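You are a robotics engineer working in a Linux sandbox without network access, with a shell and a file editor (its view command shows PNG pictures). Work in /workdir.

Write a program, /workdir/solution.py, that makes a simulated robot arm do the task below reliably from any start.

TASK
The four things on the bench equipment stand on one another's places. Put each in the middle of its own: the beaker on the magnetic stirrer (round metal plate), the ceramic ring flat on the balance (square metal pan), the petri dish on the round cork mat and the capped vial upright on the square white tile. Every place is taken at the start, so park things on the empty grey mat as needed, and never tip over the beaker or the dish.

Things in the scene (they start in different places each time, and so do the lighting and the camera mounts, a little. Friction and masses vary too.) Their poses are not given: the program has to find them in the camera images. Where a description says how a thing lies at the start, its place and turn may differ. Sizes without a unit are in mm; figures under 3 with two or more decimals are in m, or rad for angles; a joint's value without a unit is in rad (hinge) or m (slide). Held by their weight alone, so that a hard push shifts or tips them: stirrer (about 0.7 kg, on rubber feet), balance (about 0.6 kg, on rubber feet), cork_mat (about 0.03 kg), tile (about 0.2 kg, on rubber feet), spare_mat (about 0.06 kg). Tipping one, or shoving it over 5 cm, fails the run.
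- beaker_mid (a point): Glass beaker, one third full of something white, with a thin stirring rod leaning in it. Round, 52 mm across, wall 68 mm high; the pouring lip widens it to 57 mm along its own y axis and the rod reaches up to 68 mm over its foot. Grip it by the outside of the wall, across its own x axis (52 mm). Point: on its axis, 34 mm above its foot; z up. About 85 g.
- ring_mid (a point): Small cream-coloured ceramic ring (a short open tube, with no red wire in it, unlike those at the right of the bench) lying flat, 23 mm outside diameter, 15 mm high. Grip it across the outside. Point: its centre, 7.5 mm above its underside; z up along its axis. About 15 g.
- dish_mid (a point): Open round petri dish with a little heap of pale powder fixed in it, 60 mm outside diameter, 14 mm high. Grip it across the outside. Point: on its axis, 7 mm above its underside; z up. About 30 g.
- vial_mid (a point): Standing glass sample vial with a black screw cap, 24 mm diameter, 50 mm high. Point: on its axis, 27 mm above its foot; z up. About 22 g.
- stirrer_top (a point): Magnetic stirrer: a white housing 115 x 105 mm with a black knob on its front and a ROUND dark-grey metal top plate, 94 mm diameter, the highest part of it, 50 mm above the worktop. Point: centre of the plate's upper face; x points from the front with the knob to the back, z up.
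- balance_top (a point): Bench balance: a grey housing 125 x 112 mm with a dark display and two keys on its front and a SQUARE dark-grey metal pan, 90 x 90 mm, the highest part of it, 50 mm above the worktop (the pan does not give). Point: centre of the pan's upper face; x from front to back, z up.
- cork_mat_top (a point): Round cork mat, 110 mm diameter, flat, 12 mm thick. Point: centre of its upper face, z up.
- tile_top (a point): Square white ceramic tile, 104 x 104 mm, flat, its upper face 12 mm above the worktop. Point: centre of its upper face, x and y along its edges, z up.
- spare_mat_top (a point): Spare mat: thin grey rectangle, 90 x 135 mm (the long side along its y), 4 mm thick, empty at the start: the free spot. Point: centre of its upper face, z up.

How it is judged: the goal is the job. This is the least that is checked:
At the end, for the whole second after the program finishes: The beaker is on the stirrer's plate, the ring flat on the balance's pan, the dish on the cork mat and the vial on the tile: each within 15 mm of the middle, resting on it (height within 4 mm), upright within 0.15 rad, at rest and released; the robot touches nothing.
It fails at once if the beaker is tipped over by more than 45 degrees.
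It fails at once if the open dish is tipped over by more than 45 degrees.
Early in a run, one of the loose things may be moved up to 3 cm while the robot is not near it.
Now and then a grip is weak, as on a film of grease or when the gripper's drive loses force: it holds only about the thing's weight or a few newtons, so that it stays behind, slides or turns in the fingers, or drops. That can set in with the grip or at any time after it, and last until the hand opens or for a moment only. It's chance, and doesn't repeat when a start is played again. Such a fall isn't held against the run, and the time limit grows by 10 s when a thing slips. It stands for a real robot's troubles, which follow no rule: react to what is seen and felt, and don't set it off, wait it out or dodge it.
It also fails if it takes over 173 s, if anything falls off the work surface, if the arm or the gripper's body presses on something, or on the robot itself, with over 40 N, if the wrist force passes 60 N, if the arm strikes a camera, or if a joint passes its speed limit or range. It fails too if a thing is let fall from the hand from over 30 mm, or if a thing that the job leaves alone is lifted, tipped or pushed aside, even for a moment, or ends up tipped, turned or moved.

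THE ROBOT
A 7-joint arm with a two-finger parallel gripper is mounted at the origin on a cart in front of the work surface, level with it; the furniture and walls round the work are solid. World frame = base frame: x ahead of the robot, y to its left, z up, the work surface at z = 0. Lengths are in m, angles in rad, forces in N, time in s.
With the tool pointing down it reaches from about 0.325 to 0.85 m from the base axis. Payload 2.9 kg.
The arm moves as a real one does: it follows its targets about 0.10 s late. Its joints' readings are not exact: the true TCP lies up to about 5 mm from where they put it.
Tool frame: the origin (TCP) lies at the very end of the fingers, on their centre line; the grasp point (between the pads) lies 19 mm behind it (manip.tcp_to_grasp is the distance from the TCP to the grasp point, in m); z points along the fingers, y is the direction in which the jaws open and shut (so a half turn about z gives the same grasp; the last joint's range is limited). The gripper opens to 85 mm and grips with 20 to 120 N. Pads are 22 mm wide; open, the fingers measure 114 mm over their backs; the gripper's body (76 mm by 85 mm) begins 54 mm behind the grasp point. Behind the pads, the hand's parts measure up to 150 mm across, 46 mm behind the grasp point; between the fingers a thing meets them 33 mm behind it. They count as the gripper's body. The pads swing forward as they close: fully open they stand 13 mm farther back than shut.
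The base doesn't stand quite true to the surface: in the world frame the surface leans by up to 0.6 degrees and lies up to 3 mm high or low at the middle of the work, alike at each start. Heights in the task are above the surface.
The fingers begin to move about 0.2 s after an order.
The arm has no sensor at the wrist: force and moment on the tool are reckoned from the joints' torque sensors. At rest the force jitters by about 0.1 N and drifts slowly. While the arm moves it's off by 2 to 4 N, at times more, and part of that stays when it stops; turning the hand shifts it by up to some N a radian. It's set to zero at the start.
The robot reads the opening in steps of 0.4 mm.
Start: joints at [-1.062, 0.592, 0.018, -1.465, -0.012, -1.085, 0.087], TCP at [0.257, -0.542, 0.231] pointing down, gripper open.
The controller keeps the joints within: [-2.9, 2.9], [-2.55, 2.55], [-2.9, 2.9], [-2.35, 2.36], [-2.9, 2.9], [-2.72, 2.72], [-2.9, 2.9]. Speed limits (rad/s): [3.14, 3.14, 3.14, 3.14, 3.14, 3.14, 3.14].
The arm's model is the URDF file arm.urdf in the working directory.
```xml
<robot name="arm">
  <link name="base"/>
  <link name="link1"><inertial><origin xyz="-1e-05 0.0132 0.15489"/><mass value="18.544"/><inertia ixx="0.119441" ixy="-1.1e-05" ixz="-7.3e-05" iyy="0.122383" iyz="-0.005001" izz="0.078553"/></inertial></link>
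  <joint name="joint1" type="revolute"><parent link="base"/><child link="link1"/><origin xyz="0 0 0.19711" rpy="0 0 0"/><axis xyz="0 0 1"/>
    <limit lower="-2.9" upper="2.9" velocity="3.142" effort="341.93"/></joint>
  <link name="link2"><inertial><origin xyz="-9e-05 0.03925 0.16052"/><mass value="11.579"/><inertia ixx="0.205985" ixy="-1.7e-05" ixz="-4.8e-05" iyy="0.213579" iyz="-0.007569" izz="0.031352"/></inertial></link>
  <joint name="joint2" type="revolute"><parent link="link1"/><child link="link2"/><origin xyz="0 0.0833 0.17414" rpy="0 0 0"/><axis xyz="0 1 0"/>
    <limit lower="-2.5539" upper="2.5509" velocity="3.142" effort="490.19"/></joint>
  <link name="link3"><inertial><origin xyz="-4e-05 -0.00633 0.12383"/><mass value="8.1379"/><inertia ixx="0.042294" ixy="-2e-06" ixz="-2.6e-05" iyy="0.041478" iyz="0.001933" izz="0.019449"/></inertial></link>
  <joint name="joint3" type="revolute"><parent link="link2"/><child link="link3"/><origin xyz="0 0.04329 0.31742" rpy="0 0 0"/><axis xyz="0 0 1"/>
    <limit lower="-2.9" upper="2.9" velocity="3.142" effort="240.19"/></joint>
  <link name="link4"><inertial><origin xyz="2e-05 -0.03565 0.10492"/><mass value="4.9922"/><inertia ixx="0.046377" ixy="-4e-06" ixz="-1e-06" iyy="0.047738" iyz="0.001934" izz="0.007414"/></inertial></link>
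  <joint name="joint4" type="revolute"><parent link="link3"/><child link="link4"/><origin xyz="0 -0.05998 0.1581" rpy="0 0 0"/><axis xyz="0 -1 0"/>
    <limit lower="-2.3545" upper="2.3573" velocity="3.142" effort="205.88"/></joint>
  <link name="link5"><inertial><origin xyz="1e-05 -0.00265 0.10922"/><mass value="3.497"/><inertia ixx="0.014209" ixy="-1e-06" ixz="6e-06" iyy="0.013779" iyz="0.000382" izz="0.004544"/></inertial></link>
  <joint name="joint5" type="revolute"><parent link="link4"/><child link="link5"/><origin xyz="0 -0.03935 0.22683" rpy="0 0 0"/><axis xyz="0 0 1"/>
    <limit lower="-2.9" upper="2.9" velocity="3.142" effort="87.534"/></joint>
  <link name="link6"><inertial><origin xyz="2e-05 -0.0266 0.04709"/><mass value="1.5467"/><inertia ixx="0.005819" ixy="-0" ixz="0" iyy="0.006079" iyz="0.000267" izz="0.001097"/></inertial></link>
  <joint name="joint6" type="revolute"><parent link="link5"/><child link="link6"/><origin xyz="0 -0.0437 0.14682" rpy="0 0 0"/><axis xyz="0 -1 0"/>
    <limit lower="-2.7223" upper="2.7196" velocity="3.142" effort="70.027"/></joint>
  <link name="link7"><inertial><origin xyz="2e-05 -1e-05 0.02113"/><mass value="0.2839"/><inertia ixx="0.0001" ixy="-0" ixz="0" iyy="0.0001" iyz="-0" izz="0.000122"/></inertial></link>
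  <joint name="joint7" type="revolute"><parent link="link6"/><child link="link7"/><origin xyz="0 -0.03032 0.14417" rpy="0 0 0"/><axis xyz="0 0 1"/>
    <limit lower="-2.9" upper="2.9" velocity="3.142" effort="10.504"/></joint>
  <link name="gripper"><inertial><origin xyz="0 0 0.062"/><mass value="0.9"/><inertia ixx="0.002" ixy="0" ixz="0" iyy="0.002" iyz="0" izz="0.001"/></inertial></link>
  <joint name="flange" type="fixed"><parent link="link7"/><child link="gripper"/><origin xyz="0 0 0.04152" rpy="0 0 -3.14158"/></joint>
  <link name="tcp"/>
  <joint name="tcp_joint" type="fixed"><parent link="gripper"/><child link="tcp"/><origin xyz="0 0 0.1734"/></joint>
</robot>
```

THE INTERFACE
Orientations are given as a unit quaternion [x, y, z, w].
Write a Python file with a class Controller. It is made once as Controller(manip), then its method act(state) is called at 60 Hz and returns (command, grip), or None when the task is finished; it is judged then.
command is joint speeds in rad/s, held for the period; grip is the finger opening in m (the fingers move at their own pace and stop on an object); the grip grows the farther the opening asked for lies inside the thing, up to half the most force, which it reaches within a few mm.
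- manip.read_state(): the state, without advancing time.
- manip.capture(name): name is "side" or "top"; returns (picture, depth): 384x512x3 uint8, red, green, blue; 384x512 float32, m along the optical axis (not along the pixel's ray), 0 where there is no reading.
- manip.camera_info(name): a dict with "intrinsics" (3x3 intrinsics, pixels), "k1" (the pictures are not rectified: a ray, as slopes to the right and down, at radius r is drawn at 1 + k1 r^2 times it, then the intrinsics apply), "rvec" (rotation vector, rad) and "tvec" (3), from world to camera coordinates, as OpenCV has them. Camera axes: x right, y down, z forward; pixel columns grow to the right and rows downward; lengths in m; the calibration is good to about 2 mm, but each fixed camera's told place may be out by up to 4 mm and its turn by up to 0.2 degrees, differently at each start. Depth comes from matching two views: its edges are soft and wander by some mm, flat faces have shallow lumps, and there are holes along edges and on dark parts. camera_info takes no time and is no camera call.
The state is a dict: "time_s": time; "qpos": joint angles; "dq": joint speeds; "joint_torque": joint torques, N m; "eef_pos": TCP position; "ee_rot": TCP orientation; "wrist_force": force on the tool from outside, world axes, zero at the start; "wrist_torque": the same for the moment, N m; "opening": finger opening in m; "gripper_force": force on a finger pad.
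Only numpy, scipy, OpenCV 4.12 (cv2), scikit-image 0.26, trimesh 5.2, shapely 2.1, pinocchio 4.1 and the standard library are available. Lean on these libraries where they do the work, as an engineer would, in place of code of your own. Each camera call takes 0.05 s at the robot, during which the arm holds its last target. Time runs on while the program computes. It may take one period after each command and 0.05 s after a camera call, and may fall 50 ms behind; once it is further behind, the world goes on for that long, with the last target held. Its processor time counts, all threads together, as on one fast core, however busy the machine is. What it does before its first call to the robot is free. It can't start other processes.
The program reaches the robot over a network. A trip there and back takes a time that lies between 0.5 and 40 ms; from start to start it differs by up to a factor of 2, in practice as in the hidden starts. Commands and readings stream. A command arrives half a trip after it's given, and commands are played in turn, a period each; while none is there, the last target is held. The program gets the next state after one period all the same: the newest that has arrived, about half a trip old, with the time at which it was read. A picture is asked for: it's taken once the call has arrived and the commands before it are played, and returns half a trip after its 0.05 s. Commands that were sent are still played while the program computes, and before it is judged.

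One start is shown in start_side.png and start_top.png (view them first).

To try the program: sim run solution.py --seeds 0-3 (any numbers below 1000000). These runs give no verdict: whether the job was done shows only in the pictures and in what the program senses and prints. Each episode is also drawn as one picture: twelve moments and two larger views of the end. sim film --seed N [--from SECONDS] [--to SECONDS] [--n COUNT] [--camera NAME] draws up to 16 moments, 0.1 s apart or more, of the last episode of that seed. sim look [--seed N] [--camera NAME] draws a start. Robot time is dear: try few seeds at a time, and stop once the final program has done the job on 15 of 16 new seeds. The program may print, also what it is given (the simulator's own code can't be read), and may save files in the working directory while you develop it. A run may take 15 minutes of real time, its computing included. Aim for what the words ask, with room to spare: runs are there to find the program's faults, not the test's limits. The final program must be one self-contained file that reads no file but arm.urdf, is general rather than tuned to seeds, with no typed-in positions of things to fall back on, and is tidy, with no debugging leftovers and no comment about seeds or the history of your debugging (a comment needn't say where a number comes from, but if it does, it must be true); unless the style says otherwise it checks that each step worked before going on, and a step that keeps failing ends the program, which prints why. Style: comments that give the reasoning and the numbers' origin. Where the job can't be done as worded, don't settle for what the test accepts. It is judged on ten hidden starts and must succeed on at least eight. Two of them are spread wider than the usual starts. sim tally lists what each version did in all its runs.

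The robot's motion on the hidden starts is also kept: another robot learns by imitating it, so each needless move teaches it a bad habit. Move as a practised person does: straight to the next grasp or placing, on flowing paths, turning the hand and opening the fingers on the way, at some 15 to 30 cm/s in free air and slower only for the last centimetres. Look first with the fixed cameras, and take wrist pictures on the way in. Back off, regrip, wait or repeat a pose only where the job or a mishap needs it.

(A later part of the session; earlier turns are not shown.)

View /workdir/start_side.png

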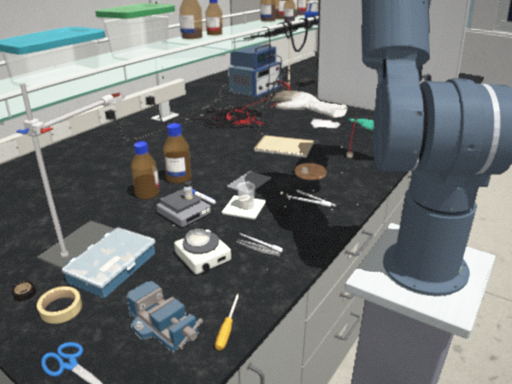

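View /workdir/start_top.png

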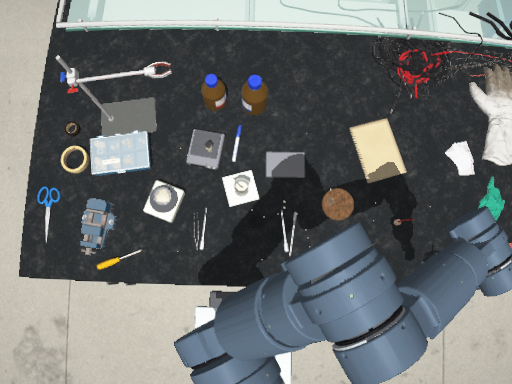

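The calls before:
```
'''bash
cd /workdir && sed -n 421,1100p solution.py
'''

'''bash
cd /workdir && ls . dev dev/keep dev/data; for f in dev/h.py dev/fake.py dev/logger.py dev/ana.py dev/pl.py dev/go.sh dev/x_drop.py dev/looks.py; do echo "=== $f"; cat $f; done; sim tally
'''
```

```text
        ahead, behind = sample(image, view.camera.project(points)).mean(-1)
        return behind - ahead

    return difference(view.warmth, 0.010, 0.017) + 0.3 * difference(view.tone, 0.023, 0.028)


# ------------------------------------------------------------------------------------------------ the scene
CELL = 0.005
PLAN = np.dstack(np.meshgrid(np.arange(0.2, 0.9, CELL), np.arange(-0.7, 0.7, CELL), indexing="ij"))
IN_REACH = abs(np.linalg.norm(PLAN, axis=-1) - 0.58) < 0.28  # the arm's 0.325 to 0.85 and a little more
SHIFT_RANGE = 0.036  # A thing may be moved by 3 cm.
OFF_MIDDLE = 0.010  # A thing seen farther out is set again: 15 mm are allowed, and seeing errs by a few.


def peaks(score, count, spacing, avoid=()):
    """The best few cells of a map over PLAN, as (xy, score), apart from each other and from some points."""
    score, found = score * IN_REACH, []
    for xy in avoid:
        score[np.linalg.norm(PLAN - xy, axis=-1) < spacing] = 0
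    for _ in range(count):
        best = np.unravel_index(score.argmax(), score.shape)
        found.append((PLAN[best], float(score[best])))
        score[np.linalg.norm(PLAN - PLAN[best], axis=-1) < spacing] = 0
    return found


def patch_map(views, top, coloured):
    """Where on PLAN a station-sized patch of a given height and colour lies, with none of it round about.

    Hidden pixels don't count, so the side camera alone finds a station that the arm hides from above.
    """
    def share(inner, outer):
        ticks = np.arange(-round(outer / CELL), round(outer / CELL) + 1) * CELL
        radius = np.hypot(*np.meshgrid(ticks, ticks))
        kernel = ((radius >= inner) & (radius <= outer)).astype(np.float32)
        matching, seen = cv2.split(cv2.filter2D(evidence, -1, kernel / kernel.sum()))
        return matching / (seen + 0.1)

    evidence = 0
    for view in views:
        visible = ~view.robot & (view.height < (np.inf if view.from_above else top + 0.02))
        level = abs(view.height - top) < (0.022 if view.from_above else 0.015)
        hits = visible & level & coloured(view.colour[..., 0] / (view.colour[..., 2] + 1), view.lightness())
        layers = np.dstack([hits, visible]).astype(np.float32)
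        evidence = evidence + sample(layers, view.camera.project(at_height(PLAN, top)))
    return share(0.025, 0.052) - share(0.072, 0.088)  # The very middle is left out: a thing may stand there.


class Scene:
    """What is where. Lists of views have the top view first."""

    def __init__(self, views):
        self.stations, self.things = make_stations(), make_things()
        self.rod = np.zeros(len(ROD_ANGLES))
        self._align_cameras(views, self._find_stations(views))
        for station in self.stations.values():
            self.track_station(station, views, newly_found=True)
        self._find_things(views)
        self.clutter = self._find_clutter(views[0])
        self.fixed_edges = [cv2.dilate(view.edge_strength() * ~self._covered(view), None) for view in views]

    def _find_stations(self, views):
        """Patches tell the kind of station and outlines tell which. Returns each camera's own fit of each."""
        groups = (  # names, height, and a test on the ratio of red to blue and on the lightness
            (("stirrer", "balance"), 0.045, lambda ratio, light: ratio > 0.74),
            (("cork mat",), 0.010, lambda ratio, light: (ratio > 1.5) & (light > 1.0)),
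            (("tile", "spare mat"), 0.008, lambda ratio, light: (ratio < 1.25) & (light > 1.35)))
        sightings = {}
        for names, top, coloured in groups:
            taken = [self.stations[name].xy for name in sightings]
            spots = peaks(patch_map(views, top, coloured), len(names) + 1, 0.095, taken)
            fits, scores = {}, np.zeros((len(names), len(spots)))
            for i, j in np.ndindex(scores.shape):
                station, (xy, patch) = self.stations[names[i]], spots[j]
                guess = replace(station, xy=xy)
                fits[i, j] = [fit([view], guess, 0.028, any_yaw=True) if patch > 0.4 and view.shows(guess) else None
                              for view in views]
                # True patches score 0.6 to 0.9 and clutter up to 0.6. This has to outweigh the outline,
                # since a station in the arm's shadow has weaker edges than clutter in the light.
                scores[i, j] = patch ** 3 * np.mean([found.score for found in fits[i, j] if found] or [0])
            for i, j in zip(*linear_sum_assignment(-scores)):
                if scores[i, j] < 0.1:
                    raise Failure(f"the {names[i]} can't be seen")
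                sightings[names[i]] = fits[i, j]
                best = fits[i, j][0] or fits[i, j][1]
                self.stations[names[i]].xy, self.stations[names[i]].yaw = best.xy, best.yaw
        return sightings

    def _align_cameras(self, views, sightings):
        """Correct both cameras' told poses by the least that makes them agree on the stations."""
        top, side = (view.camera for view in views)
        spread = np.tile([0.0018] * 3 + [0.0016] * 3, 2)  # per axis, for errors of up to 4 mm and 0.2 degrees
        noise = 0.0015  # of the difference between two fits
        rows, gaps = [], []
        for name, (from_top, from_side) in sightings.items():
            if from_top and from_side:
                point = np.r_[from_top.xy, self.stations[name].top]
                rows.append(np.c_[-top.sensitivity(point), side.sensitivity(point)] * spread / noise)
                gaps.append((from_top.xy - from_side.xy) / noise)
        if not rows:
            return
        rows, gaps, trust = np.array(rows), np.array(gaps), np.ones(len(rows))
        for _ in range(5):  # Reweighting mutes a fit that went astray.
            a, b = (rows * trust[:, None, None]).reshape(-1, 12), (gaps * trust[:, None]).ravel()
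            errors = np.linalg.solve(a.T @ a + np.eye(12), a.T @ b)
            trust = 1 / np.sqrt(1 + ((rows @ errors - gaps) ** 2).sum(-1) / 4)
        top.correct((errors * spread)[:6])
        side.correct((errors * spread)[6:])

    def _find_things(self, views):
        """Try every thing on every place and take the best one-to-one assignment."""
        things = list(self.things.values())
        places = [self.stations[thing.goal] for thing in things]
        fits, scores = {}, np.zeros((len(things), len(places)))
        for j, place in enumerate(places):
            clear = [view for view in views if view.shows(place)] or views
            for i, thing in enumerate(things):
                found = fits[i, j] = fit(clear, replace(thing, xy=place.xy, foot=place.top), 0.04)
                rise = np.mean([view.rise(found.xy[None], place.top) for view in clear])
                scores[i, j] = found.score + 0.5 * ((rise > 0.02) == (thing.height > TALL))
        for i, j in zip(*linear_sum_assignment(-scores)):
            things[i].xy, things[i].foot, things[i].place = fits[i, j].xy, places[j].top, places[j].name
            self.track_thing(things[i], views)

    def _find_clutter(self, top):
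        """Tops of everything else. Pens and tweezers drown in the depth's noise, but they are bright."""
        away_from_robot = ~grown(top.robot, 4)
        high = top.points(away_from_robot & (top.height > 0.02))[::3]
        low = top.points(away_from_robot & (abs(top.height) <= 0.02) & (top.lightness() > 2.5))[::2]
        low[:, 2] = 0.012
        for station in self.stations.values():
            high = high[np.linalg.norm(high[:, :2] - station.xy, axis=1) > 0.10]
            low = low[~shapely.contains_xy(station.region(0).buffer(0.015), *low[:, :2].T)]
        points = np.vstack([high, low])
        return points[np.hypot(*points[:, :2].T) < 0.95]

    def _covered(self, view, without=None):
        """Mask of the pixels that show things."""
        mask = np.zeros_like(view.robot)
        for thing in self.things.values():
            if thing is not without and not thing.missing:
                tops = self._tops(thing)
                mask |= view.camera.cover(np.vstack([tops, at_height(tops[:, :2], thing.foot)]))
        return grown(mask, 2)

    def track_station(self, station, views, newly_found=False):
        """Update a station from the best view of it. A side view overrules a top view only if it has moved."""
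        view = next((view for view in views if view.shows(station)), None)
        if view is None:
            return
        here, found = fit([view], station, 0.0), fit([view], station, 0.016 if newly_found else SHIFT_RANGE)
        moved = newly_found or found.score > max(1.2, 1.25 * here.score)
        if moved or view.from_above or not station.seen_from_above:
            best = found if moved else here
            station.xy, station.yaw, station.seen_from_above = best.xy, best.yaw, view.from_above

    def track_thing(self, thing, views):
        """The same for a thing, from all views that show it."""
        views = [view for view in views if view.shows(thing)]
        if not views:
            return
        here, found = fit(views, thing, 0.0), fit(views, thing, SHIFT_RANGE)
        # Shadows and corners can match fairly well, so a move also needs a poor match at the old spot.
        moved = here.score < 1.25 and found.score > max(0.8, 1.3 * here.score)
        best = found if moved else here
        thing.checked, thing.missing = True, best.score < 0.2  # The faintest true matches score over 0.3.
        if thing.missing:
            return
        if moved or views[0].from_above or not thing.seen_from_above:
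            thing.xy, thing.yaw, thing.seen_from_above = best.xy, best.yaw, views[0].from_above
        if thing.name == "beaker":
            self.rod = self.rod * (0.2 if moved else 1.0) + sum(rod_evidence(view, thing) for view in views)
            thing.yaw = float(ROD_ANGLES[self.rod.argmax()])

    def set_down(self, thing, xy, turned):
        """Note that the hand has left a thing at xy, turned by some angle."""
        thing.xy, thing.yaw = xy.copy(), thing.yaw + turned
        thing.foot, thing.place = self.ground(xy)
        thing.checked = thing.seen_from_above = False
        if thing.name == "beaker":
            self.rod = np.roll(self.rod, round(turned / ROD_ANGLES[1]))

    def ground(self, xy):
        """The height of what a thing at xy would stand on, and the station that is part of, if any."""
        for station in self.stations.values():
            for height in (station.top, float(station.outline[0, 2])):  # its face, then its housing
                if shapely.contains_xy(station.region(height), *xy):
                    return height, station.name
        return 0.0, None

    def search(self, thing, views):
        """Look for a lost thing, upright or lying, wherever there are new edges. Returns whether it was found."""
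        for view, fixed in zip(views, self.fixed_edges):
            view.slopes[(view.edge_strength() < 1.5 * fixed) | self._covered(view, without=thing)] = 0
        top = views[0]
        news = cv2.GaussianBlur(np.minimum(top.edge_strength(), 2), (0, 0), 100 * thing.width)
        news = sample(news, top.camera.project(at_height(PLAN, 0.02)))
        best, best_score = None, 0.6
        for xy, _ in peaks(news * (np.linalg.norm(PLAN - thing.xy, axis=-1) < 0.35), 6, 0.03):
            for foot in {self.ground(xy + offset)[0] for offset in disc_grid(0.02, 0.02)}:
                for lying in {False, thing.lying_length > 0}:
                    guess = replace(thing, xy=xy, foot=foot, lying=lying)
                    clear = [top] + [view for view in views[1:] if view.shows(guess)]
                    found = fit(clear, guess, 0.01 + thing.width / 2, any_yaw=lying)
                    if found.score > best_score and self.ground(found.xy)[0] == foot:
                        best, best_score = replace(guess, xy=found.xy, yaw=found.yaw), found.score
        if best is None:
            return False
        thing.xy, thing.yaw, thing.lying = best.xy, best.yaw, best.lying
        thing.foot, thing.place = self.ground(thing.xy)
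        thing.missing, thing.checked, thing.seen_from_above = False, True, True
        if thing.name == "vial" and thing.lying and cap_evidence(top, thing) < 0:
            thing.yaw += np.pi
        if thing.name == "beaker":
            self.rod = sum(rod_evidence(view, thing) for view in views)
            thing.yaw = float(ROD_ANGLES[self.rod.argmax()])
        return True

    @staticmethod
    def _tops(item):
        """Points on the upper side of a station or a thing."""
        if isinstance(item, Station):
            local = np.vstack([item.outline[:, :3], at_height(disc_grid(0.04, 0.013), item.top)])
        elif item.lying:
            local = at_height(disc_grid(item.height / 2, 0.008), item.width)
        else:
            local = np.vstack([circle(item.width / 2, item.height, EITHER)[:, :3], (0, 0, item.height)])
        if item.name == "beaker":
            local = np.vstack([local] + [(rod_offset(z), 0, z) for z in (0.09, ROD_TOP)])
        return local @ turn(item.yaw).T + np.r_[item.xy, item.foot]

    def obstacles(self, without=()):
        """Rows of x, y and height; each stands for a column from the bench up."""
        items = (*self.stations.values(), *self.things.values())
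        return np.vstack([self.clutter] + [self._tops(item) for item in items if item not in without])

    def next_move(self, hand):
        """The first move, as (thing, station), of the shortest way to finish; None if all is in place."""
        def finish(waiting, at, first):
            taken = {name: place for name, (place, _) in waiting.items()}
            moves = [(name, self.things[name].goal) for name in waiting
                     if all(place != self.things[name].goal for other, place in taken.items() if other != name)]
            if not moves and "spare mat" not in taken.values():
                moves = [(name, "spare mat") for name in waiting]
            best = (np.inf if waiting else 0.0, None)
            for name, place in moves:
                thing, source, target = self.things[name], waiting[name][1], self.stations[place].xy
                rest = {other: spot for other, spot in waiting.items() if other != name}
                if place != thing.goal:
                    rest[name] = (place, target)
                cost = distance(at, source) + distance(source, target) + thing.risk + finish(rest, target, False)[0]
                cost += first and not thing.seen_from_above  # Rather begin with one that both cameras saw.
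                if cost < best[0]:
                    best = (cost, (thing, self.stations[place]))
            return best

        cost, move = finish({thing.name: (thing.place, thing.xy) for thing in self.things.values()
                             if thing.lying or distance(thing.xy, self.stations[thing.goal].xy) > OFF_MIDDLE},
                            hand, True)
        if cost == np.inf:
            raise Failure("no place is free")
< truncated lines 262-407 >
...dth: 14 mm a side, for errors of a few mm
SQUEEZE = 0.003  # Asking for this much less than the width grips firmly, and the fingers visibly close on a loss.
TOUCH_FORCE = 5.0  # In slow descents the force strays under 4 N from its running mean.
BUMP_FORCE = 18.0  # about twice the most that it reads in free motion
OVERRUN = 0.004  # A weak grip can't pass on the touch, so a placing ends this far past where it is expected.
RIGHTING_TILT = np.pi / 4  # half the quarter turn at the grasp and half at the placing, to clear the bench at both
MAX_TRIES = 7  # for each thing; two are needed without mishaps, and three more to stand one up
STILL = np.zeros(7)


class Controller:
    """The steps are generators that yield the joint speeds for one period at a time."""

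    def __init__(self, manip):
        self.manip = manip
        self.arm = Arm()
        self.cameras = [Camera(name, manip.camera_info(name)) for name in ("top", "side")]
        self.yaw, self.tilt = bearing(self.arm.rotation[:, 0]), 0.0
        self.grip = MAX_OPENING
        self.held = None
        self.grasp_yaw = 0.0
        self.state = self.scene = None
        self.usual_force = np.zeros(3)
        self.script = self._job()

    def act(self, state):
        self.state = state
        self.usual_force += 0.06 * (state["wrist_force"] - self.usual_force)  # follows the drift within 0.3 s
        try:
            return next(self.script), self.grip
        except StopIteration:
            return None
        except Failure as reason:
            print(f"Giving up: {reason}.")
            return None

    def _job(self):
        self.scene = Scene(self._look())
        things = self.scene.things.values()
        tries = {thing: 0 for thing in things}
        while True:
            for thing in things:
                if thing.missing:
                    yield from self._search(thing)
            move = self.scene.next_move(self.arm.point)
            if move is None:
                yield from self._check_result()
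                if not any(thing.missing for thing in things) and self.scene.next_move(self.arm.point) is None:
                    return
                continue
            thing, station = move
            tries[thing] += 1
            if tries[thing] > MAX_TRIES:
                raise Failure(f"the {thing.name} is still not in place after {MAX_TRIES} tries")
            try:
                yield from self._pick(thing)
                yield from self._place(thing, station)
            except Mishap as mishap:
                print(f"At {self.state['time_s']:.1f} s {mishap}.")
                yield from self._recover(thing)

    # -------------------------------------------------------------------------------------------- senses
    def _look(self, names=("top", "side")):
        box = np.array([(x, y, z) for x in (-1, 1) for y in (-1, 1) for z in (0, -1)], float)
        parts = [box * (0.013, 0.009, 0.05) + (0, side * (self.state["opening"] / 2 + 0.008), 0) for side in (-1, 1)]
        parts += [box * (0.03, 0.075, 0.06) - (0, 0, 0.05), box * (0.04, 0.04, 0.2) - (0, 0, 0.07)]
        hand = [part @ self.arm.rotation.T + self.arm.point for part in parts]
        return [View(camera, *self.manip.capture(camera.name), hand) for camera in self.cameras if camera.name in names]

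    def _survey(self, without=None):
        """Update everything but the thing between the fingers. This also checks the last thing set down."""
        views = self._look()
        for station in self.scene.stations.values():
            self.scene.track_station(station, views)
        for thing in self.scene.things.values():
            if thing is not without:
                self.scene.track_thing(thing, views)

    def _touching(self):
        return self.state["wrist_force"][2] - self.usual_force[2] > TOUCH_FORCE

    def _bumped(self):
        """A force that is both new and large; the end of a press is new only."""
        force = self.state["wrist_force"]
        return min(np.linalg.norm(force), np.linalg.norm(force - self.usual_force)) > BUMP_FORCE

    def _empty(self):
        """The fingers have reached the opening asked for. A grip that is merely weak still holds them apart."""
        return self.state["opening"] < self.grip + 0.0008 and self.state["gripper_force"] < 1.0

    # -------------------------------------------------------------------------------------------- motions
    def _wait(self, seconds, until=lambda: False):
        for _ in range(round(seconds / DT)):
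            if until():
                return True
            yield STILL
        return False

    def _route(self, end, yaw, tilt, opening, slow_ends, load=None):
        """An arch to a pose, as arguments for _step, and the index at which its last descent begins."""
        first = np.array([self.yaw, self.tilt, self.grip])
        change = np.array([yaw, tilt, opening]) - first

        def setting(share):  # The fingers change once the hand is under way, clear of what it has left.
            return first + change * (share, share, share > 0.02)

        points, shares, descent = arch(self.scene.obstacles(without=(self.held,)),
                                       lambda share: hand_discs(*setting(share), load),
                                       self.arm.point, end, np.hypot(change[0], 2 * change[1]), slow_ends)
        askew = pin.log3(attitude(self.yaw, self.tilt).T @ self.arm.rotation)  # The start pose isn't quite plumb.
        return [(point, *setting(share), (1 - share) * askew) for point, share in zip(points, shares)], descent

    def _step(self, point, yaw, tilt, opening, askew):
        self.yaw, self.tilt, self.grip = yaw, tilt, float(opening)
        return self.arm.move_to(point, attitude(yaw, tilt) @ pin.exp3(askew))

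    def _give_way(self):
        """Call the target back to where the arm is, or it would go on pressing to catch up."""
        yield self.arm.move_to(self.arm.true_point(self.state["eef_pos"]), self.arm.rotation)

    def _rise(self, least=0.0):
        """Go straight up until the side camera can see under the hand."""
        start, discs = self.arm.point, hand_discs(self.yaw, self.tilt, self.grip)
        clear = clear_height(self.scene.obstacles(without=(self.held,)), discs, start[:2], 2 * MARGIN)
        for rise in stroke(max(clear - start[2], least), RISE_SPEED):
            yield self.arm.move_to(start + (0, 0, rise), self.arm.rotation)

    def _step_aside(self, xy, other_side=False):
        """Swing the arm out of the top camera's view of a spot, at the height at which it starts.

        To the right it also leaves the side camera's view free, but there is room for that only from the middle.
        """
        to_right = (bearing(xy) > -0.35) != other_side
        angle = np.clip(bearing(xy) + (-0.85 if to_right else 0.7), -1.15, 0.9)
        yield from self._rise()
        yaw = np.clip(self.yaw, angle - 2.0, angle + 2.0)
        for pose in self._route(np.r_[0.55 * heading(angle), 0.22], yaw, 0.0, self.grip, ())[0]:
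            yield self._step(*pose)
            if self._bumped():
                raise Failure("the arm bumped into something while getting out of the cameras' way")
        yield from self._wait(0.15)  # The arm arrives that much later than its target.

    def _best_yaw(self, thing, point, tilt, opening, along=None, either_way=True):
        """The yaw nearest the present one that leaves room for the fingers, and that room.

        along asks for the hand's x axis to lie in that direction, or in the opposite one if either_way.
        """
        support = self.scene.stations.get(self.scene.ground(point[:2])[1])
        obstacles = self.scene.obstacles(without=(thing, support))
        if along is None:
            yaws = self.yaw + np.radians(np.arange(-180, 181, 6))
        else:
            yaws = along + np.pi * np.arange(-6, 7, 1 if either_way else 2)
        yaws = yaws[abs(yaws - bearing(point)) <= (2.3 if either_way else np.pi)]  # Joint 7 stays in its range.
        room = np.array([clearance(obstacles, hand_discs(yaw, tilt, opening), point) for yaw in yaws])
        cost = abs(yaws - self.yaw) + 400 * np.maximum(0.012 - room, 0)
        if tilt:  # Leaning to or from the base would take the wrist too near or too far, so lean sideways.
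            cost += 20 * np.maximum(abs(np.cos(yaws - bearing(point))) - 0.5, 0)
        return float(yaws[cost.argmin()]), float(room[cost.argmin()])

    def _grasp_pose(self, thing, opening):
        """Point, yaw and tilt for gripping a thing where it is."""
        floor = bench_z(thing.xy) + thing.foot
        if not thing.lying:
            point = np.r_[thing.xy, floor + thing.tips - pad_setback(thing.width)]
            along = thing.yaw if thing.name == "beaker" else None  # The jaws then close clear of lip and rod.
            return point, self._best_yaw(thing, point, 0.0, opening, along)[0], 0.0
        # To stand it up the hand leans over its top end. Of the two yaws that do so, joint 7 likes the one
        # nearer the bearing.
        flipped = np.cos(thing.yaw - bearing(thing.xy)) < 0
        tilt = -RIGHTING_TILT if flipped else RIGHTING_TILT
        from_middle = self._tips(thing, tilt) - thing.lying_length / 2
        point = np.r_[thing.xy + from_middle * heading(thing.yaw), floor + self._tips(thing, tilt, lying=True)]
        yaw, room = self._best_yaw(thing, point, tilt, opening, thing.yaw + np.pi * flipped, either_way=False)
        if room > 0.004 and abs(np.cos(yaw - bearing(point))) < 0.6:
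            return point, yaw, tilt
        # It lies awkwardly for that, so it is first taken from above and laid down better.
        point = np.r_[thing.xy, floor + self._tips(thing, 0.0, lying=True)]
        return point, self._best_yaw(thing, point, 0.0, opening, thing.yaw)[0], 0.0

    @staticmethod
    def _tips(thing, tilt, lying=False):
        """Height of the fingertips' middle over the ground. A corner of the tilted, 22 mm wide pads is lower."""
        return max(0.003 + 0.011 * abs(np.sin(tilt)), 0.0 if lying else thing.tips)

    def _pick(self, thing):
        opening = min(thing.width + FINGER_ROOM, MAX_OPENING)
        for _ in range(3):
            if (yield from self._approach(thing, opening)):
                break
        else:
            raise Mishap(f"the {thing.name} wouldn't keep still")
        self._survey(without=thing)
        for _ in range(2):
            yield from self._wait(1.0, lambda: self.state["opening"] < thing.width + 0.0005)
            if (yield from self._wait(0.2, lambda: self.state["gripper_force"] > 15)):
                break
            if self._empty():
                raise Mishap(f"the fingers missed the {thing.name}")
            print(f"At {self.state['time_s']:.1f} s the grip on the {thing.name} was weak.")
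            self.grip = thing.width + 0.008
            yield from self._wait(1.0, lambda: self.state["opening"] > thing.width + 0.004)
            self.grip = thing.width - SQUEEZE
        else:
            raise Mishap(f"the fingers got no firm hold of the {thing.name}")
        if self.state["opening"] > thing.width + 0.006:
            raise Mishap(f"the fingers caught something wider than the {thing.name}")
        self.held, self.grasp_yaw = thing, self.yaw

    def _approach(self, thing, opening):
        """Bring the fingers round a thing and start closing them. Stops short, giving False, if it has moved."""
        aim = thing.xy
        poses, descent = self._route(*self._grasp_pose(thing, opening), opening, [(CREEP_SPEED, 0.0)])
        for k, (point, yaw, tilt, grip, askew) in enumerate(poses):
            # The fingers start 0.2 s after an order and the arm is 0.1 s late, so they can be told early.
            yield self._step(point, yaw, tilt, thing.width - SQUEEZE if k >= len(poses) - 8 else grip, askew)
            if self._bumped():
                yield from self._give_way()
                raise Mishap(f"the hand bumped into something on its way to the {thing.name}")
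            if k == descent and not thing.lying:
                self.scene.track_thing(thing, self._look(["side"]))
                if thing.missing:
                    raise Mishap(f"the {thing.name} was gone")
                if distance(thing.xy, aim) > 0.006:
                    return False
        return True

    def _place(self, thing, station):
        opening = min(thing.width + FINGER_ROOM, MAX_OPENING)
        tilt = -self.tilt  # A quarter turn, if the thing was taken at a tilt to stand it up.
        thing.lying = thing.lying and not tilt
        tips = self._tips(thing, tilt, thing.lying)
        below_tcp = tips - pad_setback(thing.width)
        point = np.r_[station.xy, bench_z(station.xy) + station.top + below_tcp - OVERRUN]
        along = bearing(point) + np.pi / 2 if thing.lying else None  # as it must lie to be stood up
        yaw = self._best_yaw(thing, point, tilt, opening, along)[0]
        # A weak grip may have let it slide down unnoticed, so it can touch early, by most of the length held.
        slide = min(0.024, (thing.width if thing.lying else thing.height) - tips)
        slow_ends = [(CREEP_SPEED, OVERRUN + 0.0015), (CAREFUL_SPEED, OVERRUN + slide)]
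        load = (0.03 if thing.lying or tilt else thing.width / 2, below_tcp + slide / 3)
        for _ in range(3):
            if (yield from self._carry(point, self._route(point, yaw, tilt, self.grip, slow_ends, load)[0], slide)):
                break
            print(f"At {self.state['time_s']:.1f} s the {thing.name} bumped into something.")
            load = (load[0], load[1] + 0.025)
            yield from self._rise(0.025)
        else:
            raise Failure(f"the way to the {station.name} is blocked")
        self._let_go(thing, self.arm.point, opening)
        yield from self._give_way()
        self._survey(without=thing)
        if not (yield from self._wait(1.5, lambda: self.state["opening"] > thing.width + 0.003)):
            raise Failure("the fingers don't open")

    def _carry(self, end, poses, slide):
        """Follow a route until the held thing touches down. Gives False if it meets something else."""
        for pose in poses:
            yield self._step(*pose)
            if self._empty():
                raise Mishap(f"the {self.held.name} slipped from the fingers")
            if self._touching() and np.linalg.norm(self.arm.point - end) < OVERRUN + slide:
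                return True
            if self._bumped():
                yield from self._give_way()
                return False
        return True

    def _let_go(self, thing, point, opening):
        self.scene.set_down(thing, point[:2], self.yaw - self.grasp_yaw)
        self.held, self.grip = None, opening

    # -------------------------------------------------------------------------------------------- checks
    def _recover(self, thing):
        """After a mishap, free the hand and find out where the thing is now."""
```

```text
.:
arm.urdf
dev
pics
solution.py
start_side.png
start_top.png

dev:
a1.py
a2.py
ana.py
b2.py
c.py
camerr.pkl
cl.py
d1.py
d2.py
data
exp1.py
exp1_t.py
fake.py
g.py
go.sh
grab.log
grab.py
h.py
he.py
keep
logger.py
looks.py
m.png
m2.png
n.py
n2.py
o.py
ob.pkl
p.py
pl.py
q.py
r.py
rod.py
rod2.py
run.log
run.py
st.pkl
t2.py
t3.py
v.py
v0.png
v1.png
v2.png
v3.png
v4.png
v5.png
x_drop.py
x_touch.py

dev/data:
e1_14.pkl
e1_5.pkl
run0.pkl
run1.pkl
run10.pkl
run11.pkl
run13.pkl
run14.pkl
run15.pkl
run2.pkl
run3.pkl
run4.pkl
run5.pkl
run6.pkl
run7.pkl
run8.pkl
run9.pkl
s0.pkl
s1.pkl
s10.pkl
s11.pkl
s12.pkl
s13.pkl
s14.pkl
s15.pkl
s16.pkl
s17.pkl
s18.pkl
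s19.pkl
s2.pkl
s20.pkl
s21.pkl
s22.pkl
s23.pkl
s3.pkl
s4.pkl
s5.pkl
s6.pkl
s7.pkl
s8.pkl
s9.pkl

dev/keep:
pile10.pkl
pile11.pkl
pile13.pkl
pile14.pkl
pile15.pkl
run0.pkl
run1.pkl
run2.pkl
run3.pkl
run4.pkl
run5.pkl
run6.pkl
run7.pkl
run8.pkl
run9.pkl
=== dev/h.py
import sys,pickle,time,importlib,numpy as np,cv2,glob
sys.path.insert(0,'/workdir')
import solution as S
def views(i,k=0):
    d=pickle.load(open(f'/workdir/dev/data/s{i}.pkl','rb'))
    return [S.View(S.Camera(c,d[c+'_info']),*d[c][k],[]) for c in ('top','side')]
def draw(v,sc,z=2):
    im=cv2.resize(v.colour[...,::-1].astype(np.uint8),None,fx=z,fy=z,interpolation=cv2.INTER_CUBIC)
    cols=((0,0,255),(0,255,0),(255,0,0),(255,0,255),(0,255,255))
    for grp in (sc.stations,sc.things):
        for it,col in zip(grp.values(),cols):
            px,_,w=v.outline(it.shape,it.xy,[it.yaw] if it.symmetry else None,it.foot)
            for u in px[0][w[0]>0]:
                x,y=((u+.5)*z-.5).round().astype(int)
                if 0<=y<im.shape[0] and 0<=x<im.shape[1]: im[y,x]=col
    return im
if __name__=='__main__':
    rows=[];a,b=int(sys.argv[1]),int(sys.argv[2])
    for i in range(a,b):
        vs=views(i);t=time.time();sc=S.Scene(vs);t=time.time()-t
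        print(i,round(t,2),[(n,t.place) for n,t in sc.things.items()],round(np.degrees(sc.things['beaker'].yaw)),[round(np.degrees((s.yaw+np.pi)%(2*np.pi)-np.pi)) for s in list(sc.stations.values())[:2]],len(sc.clutter))
        print('   ',sc.dbg[:4]);M=np.array(sc.dbg[4])
        import itertools
        tot=sorted(sum(M[k,p[k]] for k in range(4)) for p in itertools.permutations(range(4)));print('    margin',round(tot[-1]-tot[-2],1))
        rows.append(draw(vs[1],sc)[280:600,280:780])
    cv2.imwrite('/workdir/dev/m.png',np.vstack([np.hstack(rows[i:i+4]) for i in range(0,len(rows),4)]))
=== dev/fake.py
# offline dry run with a kinematic stand-in for the robot and frozen pictures
from h import *
import os;os.chdir('/workdir')
class M:
    def __init__(s,i): s.d=pickle.load(open(f'/workdir/dev/data/s{i}.pkl','rb'))
    def camera_info(s,c): return s.d[c+'_info']
    def capture(s,c): return s.d[c][0]
class C(S.Controller):
    def _survey(s,*a,**k): pass
    def _pick(s,t,st):
        s.w=t.width;s.mv.append(t.name+'>'+st.name);yield from super()._pick(t,st)
S.Scene.tt=S.Scene.track_thing
img=np.full((1500,1900,3),255,np.uint8)
for row,i in enumerate(map(int,sys.argv[1:])):
    S.Scene.track_thing=S.Scene.tt
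    c=C(M(i));c.mv=[];c.w=0;op=.085;P=[];T=[];V=[]
    for k in range(9000):
        op=max(op+np.clip(c.grip-op,-.002,.002),c.w if c.grip<c.w and op>=c.w else 0)
        t=time.time();r=c.act(dict(time_s=k/60,wrist_force=np.zeros(3),opening=op,gripper_force=20*(op>c.grip+.0005 and op<=c.w),eef_pos=c.arm.point));T.append(time.time()-t)
        S.Scene.track_thing=lambda *a:None
        if r is None:break
        P.append(c.arm.point);V.append(r[0])
    P=np.array(P);sp=np.linalg.norm(np.diff(P,axis=0),axis=1)*60
    print(i,round(k/60,1),c.mv,'vmax',sp.max().round(2),'qd',np.abs(V).max().round(2),np.sort(T)[-8:].round(3),c.arm.joints.round(2))
    if row<5:
        s=np.r_[0,np.cumsum(np.linalg.norm(np.diff(P[:,:2],axis=0),axis=1))]
        cv2.polylines(img,[np.c_[s*480,280+300*row-P[:,2]*480*2].astype(np.int32)],False,(0,0,255));cv2.line(img,(0,280+300*row),(1900,280+300*row),(0,0,0))
        cv2.polylines(img,[np.c_[np.arange(len(sp))*.9,100+300*row-sp*300].astype(np.int32)],False,(255,0,0))
cv2.imwrite('dev/m.png',img)
=== dev/logger.py

# ---- development logging
import pickle as _pk, os as _os, time as _tm
_Base=Controller
class _Manip:
    def __init__(s,m,c): s.m=m;s.c=c
    def __getattr__(s,k): return getattr(s.m,k)
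    def capture(s,n):
        r=s.m.capture(n);c=s.c
        c._pics.append(dict(cam=n,t=c.state['time_s'],rgb=r[0],depth=r[1],point=c.arm.point.copy(),rot=c.arm.rotation.copy(),opening=c.state['opening'],
            things={k:(t.xy.copy(),t.foot,t.place,t.yaw) for k,t in c.scene.things.items()} if c.scene else None,
            stations={k:(t.xy.copy(),t.yaw) for k,t in c.scene.stations.items()} if c.scene else None));return r
_tt=Scene.track_thing
_EV=[]
def _track(s,thing,views,*a,**k):
    old=thing.xy.copy();r=_tt(s,thing,views,*a,**k)
    _EV.append((_C.state['time_s'],thing.name,thing.place,[v.camera.name for v in views],old,thing.xy.copy(),r))
    if distance(old,thing.xy)>.006: print(f'  [{_C.state["time_s"]:.1f}] {thing.name} on {thing.place} seen shifted',((thing.xy-old)*1e3).round(1),r)
    return r
Scene.track_thing=_track
_ts=Scene.track_station
def _track2(s,st,views,*a,**k):
    old=st.xy.copy();r=_ts(s,st,views,*a,**k)
    if distance(old,st.xy)>.005 and _C.scene: print(f'  [{_C.state["time_s"]:.1f}] {st.name} seen shifted',((st.xy-old)*1e3).round(1))
    return r
Scene.track_station=_track2
class Controller(_Base):
    def __init__(s,m):
        global _C
        _C=s;s._log=[];s._pics=[];s._tag='';s._info={c:m.camera_info(c) for c in ('top','side')};s._name=f'/workdir/dev/data/r{_os.getpid()}.pkl';print(s._name)
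        super().__init__(_Manip(m,s))
    def _pick(s,thing,*a):
        s._tag='pick '+thing.name;yield from super()._pick(thing,*a)
    def _place(s,thing,st):
        s._tag='place '+thing.name;yield from super()._place(thing,st)
    def _job(s):
        yield from super()._job()
        print('done at',s.state['time_s'],{k:(t.place,round(distance(t.xy,s.scene.stations[t.goal].xy)*1e3,1)) for k,t in s.scene.things.items()})
        if 'EXTRA' in globals(): yield from EXTRA(s)
    def _dump(s): _pk.dump(dict(log=s._log,pics=s._pics,info=s._info,ev=_EV),open(s._name,'wb'))
    def _autosave(s):
        if len(s._log)%600==599 and "SAVE" in globals(): s._dump()
    def act(s,st):
        t=_tm.process_time()
        try: r=super().act(st)
        except BaseException: s._dump();raise
        s._log.append((st,s.arm.point.copy(),s.grip,s._tag,_tm.process_time()-t,s.arm.joints.copy()))
        s._autosave()
        if r is None: s._dump()
        return r
=== dev/ana.py
import sys,pickle,numpy as np
from scipy.spatial.transform import Rotation as Ro
np.set_printoptions(precision=1,suppress=True,linewidth=200)
W=dict(beaker=.052,ring=.023,dish=.06,vial=.024);TIP=dict(beaker=.038,ring=.003,dish=.003,vial=.014)
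for seed in sys.argv[1:]:
    try:d=pickle.load(open(f'/workdir/dev/data/run{seed}.pkl','rb'))
    except Exception: print('seed',seed,'no log');continue
    L=d['log'];print('seed',seed)
    i=0
    while i<len(L):
        j=i
        while j<len(L) and L[j][3]==L[i][3]: j+=1
        if L[i][3].startswith('place'):
            n=L[i][3].split()[1];k=next((k for k in range(i,j) if L[k][2]>L[i][2]+.005),j-1)
            gf=np.array([l[0]['gripper_force'] for l in L[i:k]]);op=np.array([l[0]['opening'] for l in L[i:k]]);fz=max(l[0]['wrist_force'][2] for l in L[max(k-5,i):j])
            st=L[min(k+4,j-1)][0];R=Ro.from_quat(st['ee_rot']).as_matrix();ev=[e for e in d['ev'] if e[1]==n and e[0]>st['time_s']+.5 and e[6] is not None]
            dz=(st['eef_pos'][2]-L[i][0]['eef_pos'][2])*1e3
            o=''
            if ev:
                e=(ev[0][5]-st['eef_pos'][:2])*1e3;o=f'seen-tcp {e} closing {e@R[:2,1]:.1f} lat {e@R[:2,0]:.1f} yaw {np.degrees(np.arctan2(R[1,0],R[0,0])):.0f} sc {ev[0][6]:.2f} at {st["eef_pos"][:2]*100}'
            if len(gf): print(f'  {L[i][0]["time_s"]:5.1f} {n:6s} gf {gf[0]:.0f} min {gf.min():.1f} end {gf[-1]:.0f} op {op[0]*1e3:.1f}-{op[-1]*1e3:.1f} dz {dz:.1f} fz {fz:.0f}',o)
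        i=j
=== dev/pl.py
import sys,pickle,numpy as np,cv2
np.set_printoptions(precision=1,suppress=True,linewidth=200)
d=pickle.load(open(f'/workdir/dev/data/run{sys.argv[1]}.pkl','rb'));L=d['log']
t=np.array([l[0]['time_s'] for l in L]);g=lambda k:np.array([l[0][k] for l in L]);P=np.array([l[1] for l in L]);E=g('eef_pos');F=g('wrist_force')
t0,t1=(float(sys.argv[2]),float(sys.argv[3])) if len(sys.argv)>2 else (0,t[-1])
img=np.full((1500,1900,3),255,np.uint8);x=(t-t0)/(t1-t0)*1900
def pl(y,y0,s,col,lab=None,ticks=()):
    cv2.line(img,(0,y0),(1900,y0),(120,120,120))
    for k in ticks: cv2.line(img,(0,int(y0-k*s)),(1900,int(y0-k*s)),(220,220,220));cv2.putText(img,str(k),(0,int(y0-k*s)),0,.4,(0,0,0))
    cv2.polylines(img,[np.c_[x,y0-y*s].astype(np.int32)],False,col)
    if lab: cv2.putText(img,lab,(40,y0+14),0,.5,col)
pl(P[:,2]*1e3,260,1.2,(255,0,0),'z',(50,100,150));pl(E[:,2]*1e3,260,1.2,(0,0,255))
v=np.linalg.norm(np.gradient(E,axis=0),axis=1)/np.maximum(np.gradient(t),1e-3);pl(v*100,440,4,(0,0,0),'speed',(15,30))
e=(E-np.array([np.interp(t-.125,t,P[:,k]) for k in range(3)]).T)*1e3
for k,c in enumerate(((0,0,255),(0,160,0),(255,0,0))): pl(e[:,k],600,10,c,'err',(-5,5));pl(F[:,k],950,6,c,'F',(5,10,20,30))
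pl(g('opening')*1e3,1250,2.5,(0,0,0),'open',(25,50,75));pl(np.array([l[2] for l in L])*1e3,1250,2.5,(255,0,0));pl(g('gripper_force'),1480,3,(0,0,255),'gf',(20,40,60))
for i in range(1,len(L)):
    if L[i][3]!=L[i-1][3]: cv2.line(img,(int(x[i]),0),(int(x[i]),1500),(200,200,0));cv2.putText(img,L[i][3],(int(x[i]),15),0,.45,(0,0,0))
cv2.imwrite('/workdir/dev/m.png',img)
if len(sys.argv)<3:
    for e in d['ev']: print(round(e[0],1),e[1],e[2],e[3],(e[5]-e[4])*1e3,e[6] and round(e[6],2))
    print(np.sort([l[4] for l in L])[-30:]*1e3)
=== dev/go.sh
#!/bin/bash
# usage: go.sh seeds [extra.py]
cd /workdir; cat solution.py dev/logger.py $2 > dev/run.py
sim run dev/run.py --seeds $1 > dev/run.log 2>&1
python3 - <<'P'
import re,os
t=open('/workdir/dev/run.log').read()
for s,f in re.findall(r'seed (\d+):.*?(/workdir/dev/data/r\d+.pkl)',t,re.S):
    if os.path.exists(f): os.rename(f,f'/workdir/dev/data/run{s}.pkl')
print(re.sub(r'.*(/workdir/dev/data/r|printed:).*\n','',t).replace('(forces smoothed over 0.04 s; joint_speed as a share of its limit)',''))
P
=== dev/x_drop.py
def _job(s):
    s.scene=Scene(s._look());home=s.arm.point.copy();rng=np.random.default_rng(int(abs(s.scene.things['ring'].xy[0])*1e6))
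    for n in ('vial','ring','dish','beaker'):
        t=s.scene.things[n];st=s.scene.stations['spare mat']
        yield from s._pick(t,st)
        if n in('vial','beaker'):
            s._tag='mu';s.grip+=.001
            yield from s._wait(lambda:False,.4);p=s.arm.point.copy();f=[]
            for k in range(60):
                yield s.arm.move_to(p-[0,0,k*.005/60],s.arm.rotation);f.append(s.state['wrist_force'][2])
                if f[-1]>42:break
            print(n,'gf',round(s.state['gripper_force'],1),'fz',np.round(f[::6]),'slid',round((p[2]-s.state['eef_pos'][2])*1e3,1))
        s._tag='drop';p0=s.arm.point.copy();frac=rng.uniform(.08,.85);p=s._grip_point(t,st.xy,st.top)
        for sp,past in s._fly(p,s.yaw,s.grip,.005):
            yield sp
            if distance(s.arm.point,p0)>frac*distance(p,p0): s.grip=t.width+.003
            if s.state['opening']>t.width+.001:break
        print('drop',n,'at',s.arm.point.round(3),'t',s.state['time_s']);s.held=None;t.xy=np.array([2.,2])
        yield from s._wait(lambda:False,.3)
        if n in('dish','beaker'):
            for sp,_ in s._fly(home,-1.1,.085,0.): yield sp
            yield from s._wait(lambda:False,.3);s._look();s._dump()
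Controller._job=_job
Controller._survey=lambda *a,**k:None
=== dev/looks.py
from h import *
import copy
def hand(p):
    corners = np.array([(x, y, z) for x in (-1, 1) for y in (-1, 1) for z in (0, 1)], float)
    inner = p["opening"] / 2 + 0.008
    parts = [corners * (0.013, 0.009, -0.05) + (0, side * inner, 0) for side in (-1, 1)]
    parts.append(corners * (0.03, 0.075, -0.12) + (0, 0, -0.05));parts.append(corners * (0.04, 0.04, -0.2) + (0, 0, -0.07))
    return [part @ p['rot'].T + p['point'] for part in parts]
def looks(seed):
    d=pickle.load(open(f'/workdir/dev/data/run{seed}.pkl','rb'));cams={c:S.Camera(c,d['info'][c]) for c in ('top','side')};P=d['pics'];i=0;sc=None
    while i<len(P):
        n=2 if P[i]['cam']=='top' else 1
        vs=[S.View(cams[p['cam']],p['rgb'],p['depth'],hand(p)) for p in P[i:i+n]]
        if sc is None: sc=S.Scene(vs)
        yield sc,P[i],vs,d;i+=n
def crop(v,xy,z,w=30,f=4):
    x,y=v.camera.project(np.r_[xy,z]).round().astype(int);im=v.colour[...,::-1].astype(np.uint8).copy();im[v.robot,2]=np.maximum(im[v.robot,2],90)
    im=cv2.copyMakeBorder(im,w,w,w,w,0)[y:y+2*w,x:x+2*w];return cv2.resize(im,None,fx=f,fy=f,interpolation=cv2.INTER_CUBIC)
if __name__=='__main__':
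    r=[]
    for seed,name,ts in ((6,'beaker',(0.1,7.4,10,16.2)),(8,'vial',(31.3,34.8)),(4,'dish',(30.2,)),(3,'vial',(35.6,))):
        for sc,p,vs,d in looks(seed):
            if len(vs)==2 and any(abs(p['t']-t)<.45 for t in ts):
                t=p['things'][name] if p['things'] else (sc.things[name].xy,.012);xy=sc.stations[t[2] if p['things'] else 'tile'].xy
                r.append(np.vstack([crop(v,xy,.03) for v in vs]))
    cv2.imwrite('m2.png',np.hstack(r))
version 1, dev/grab.py: 6 runs, on seeds 0-5; peak wrist force 1 N, highest fall 0 mm, largest shift of a thing to be left alone 0 mm
version 2, dev/grab.py: 18 runs, on seeds 6-23; peak wrist force 1 N, highest fall 0 mm, largest shift of a thing to be left alone 0 mm
version 3, dev/exp1.py: 2 runs, on seeds 5,14; peak wrist force 51 N, highest fall 0 mm, largest shift of a thing to be left alone 12 mm
version 4, dev/run.py: 2 runs, on seeds 0-1; peak wrist force 25 N, highest fall 0 mm, largest shift of a thing to be left alone 0 mm
version 5, dev/run.py: 8 runs, on seeds 2-9; peak wrist force 28 N, highest fall 0 mm, largest shift of a thing to be left alone 0 mm
version 6, dev/run.py: 6 runs, on seeds 10-15; peak wrist force 60 N, highest fall 7 mm, largest shift of a thing to be left alone 0 mm
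The program as it stands hasn't run.
```

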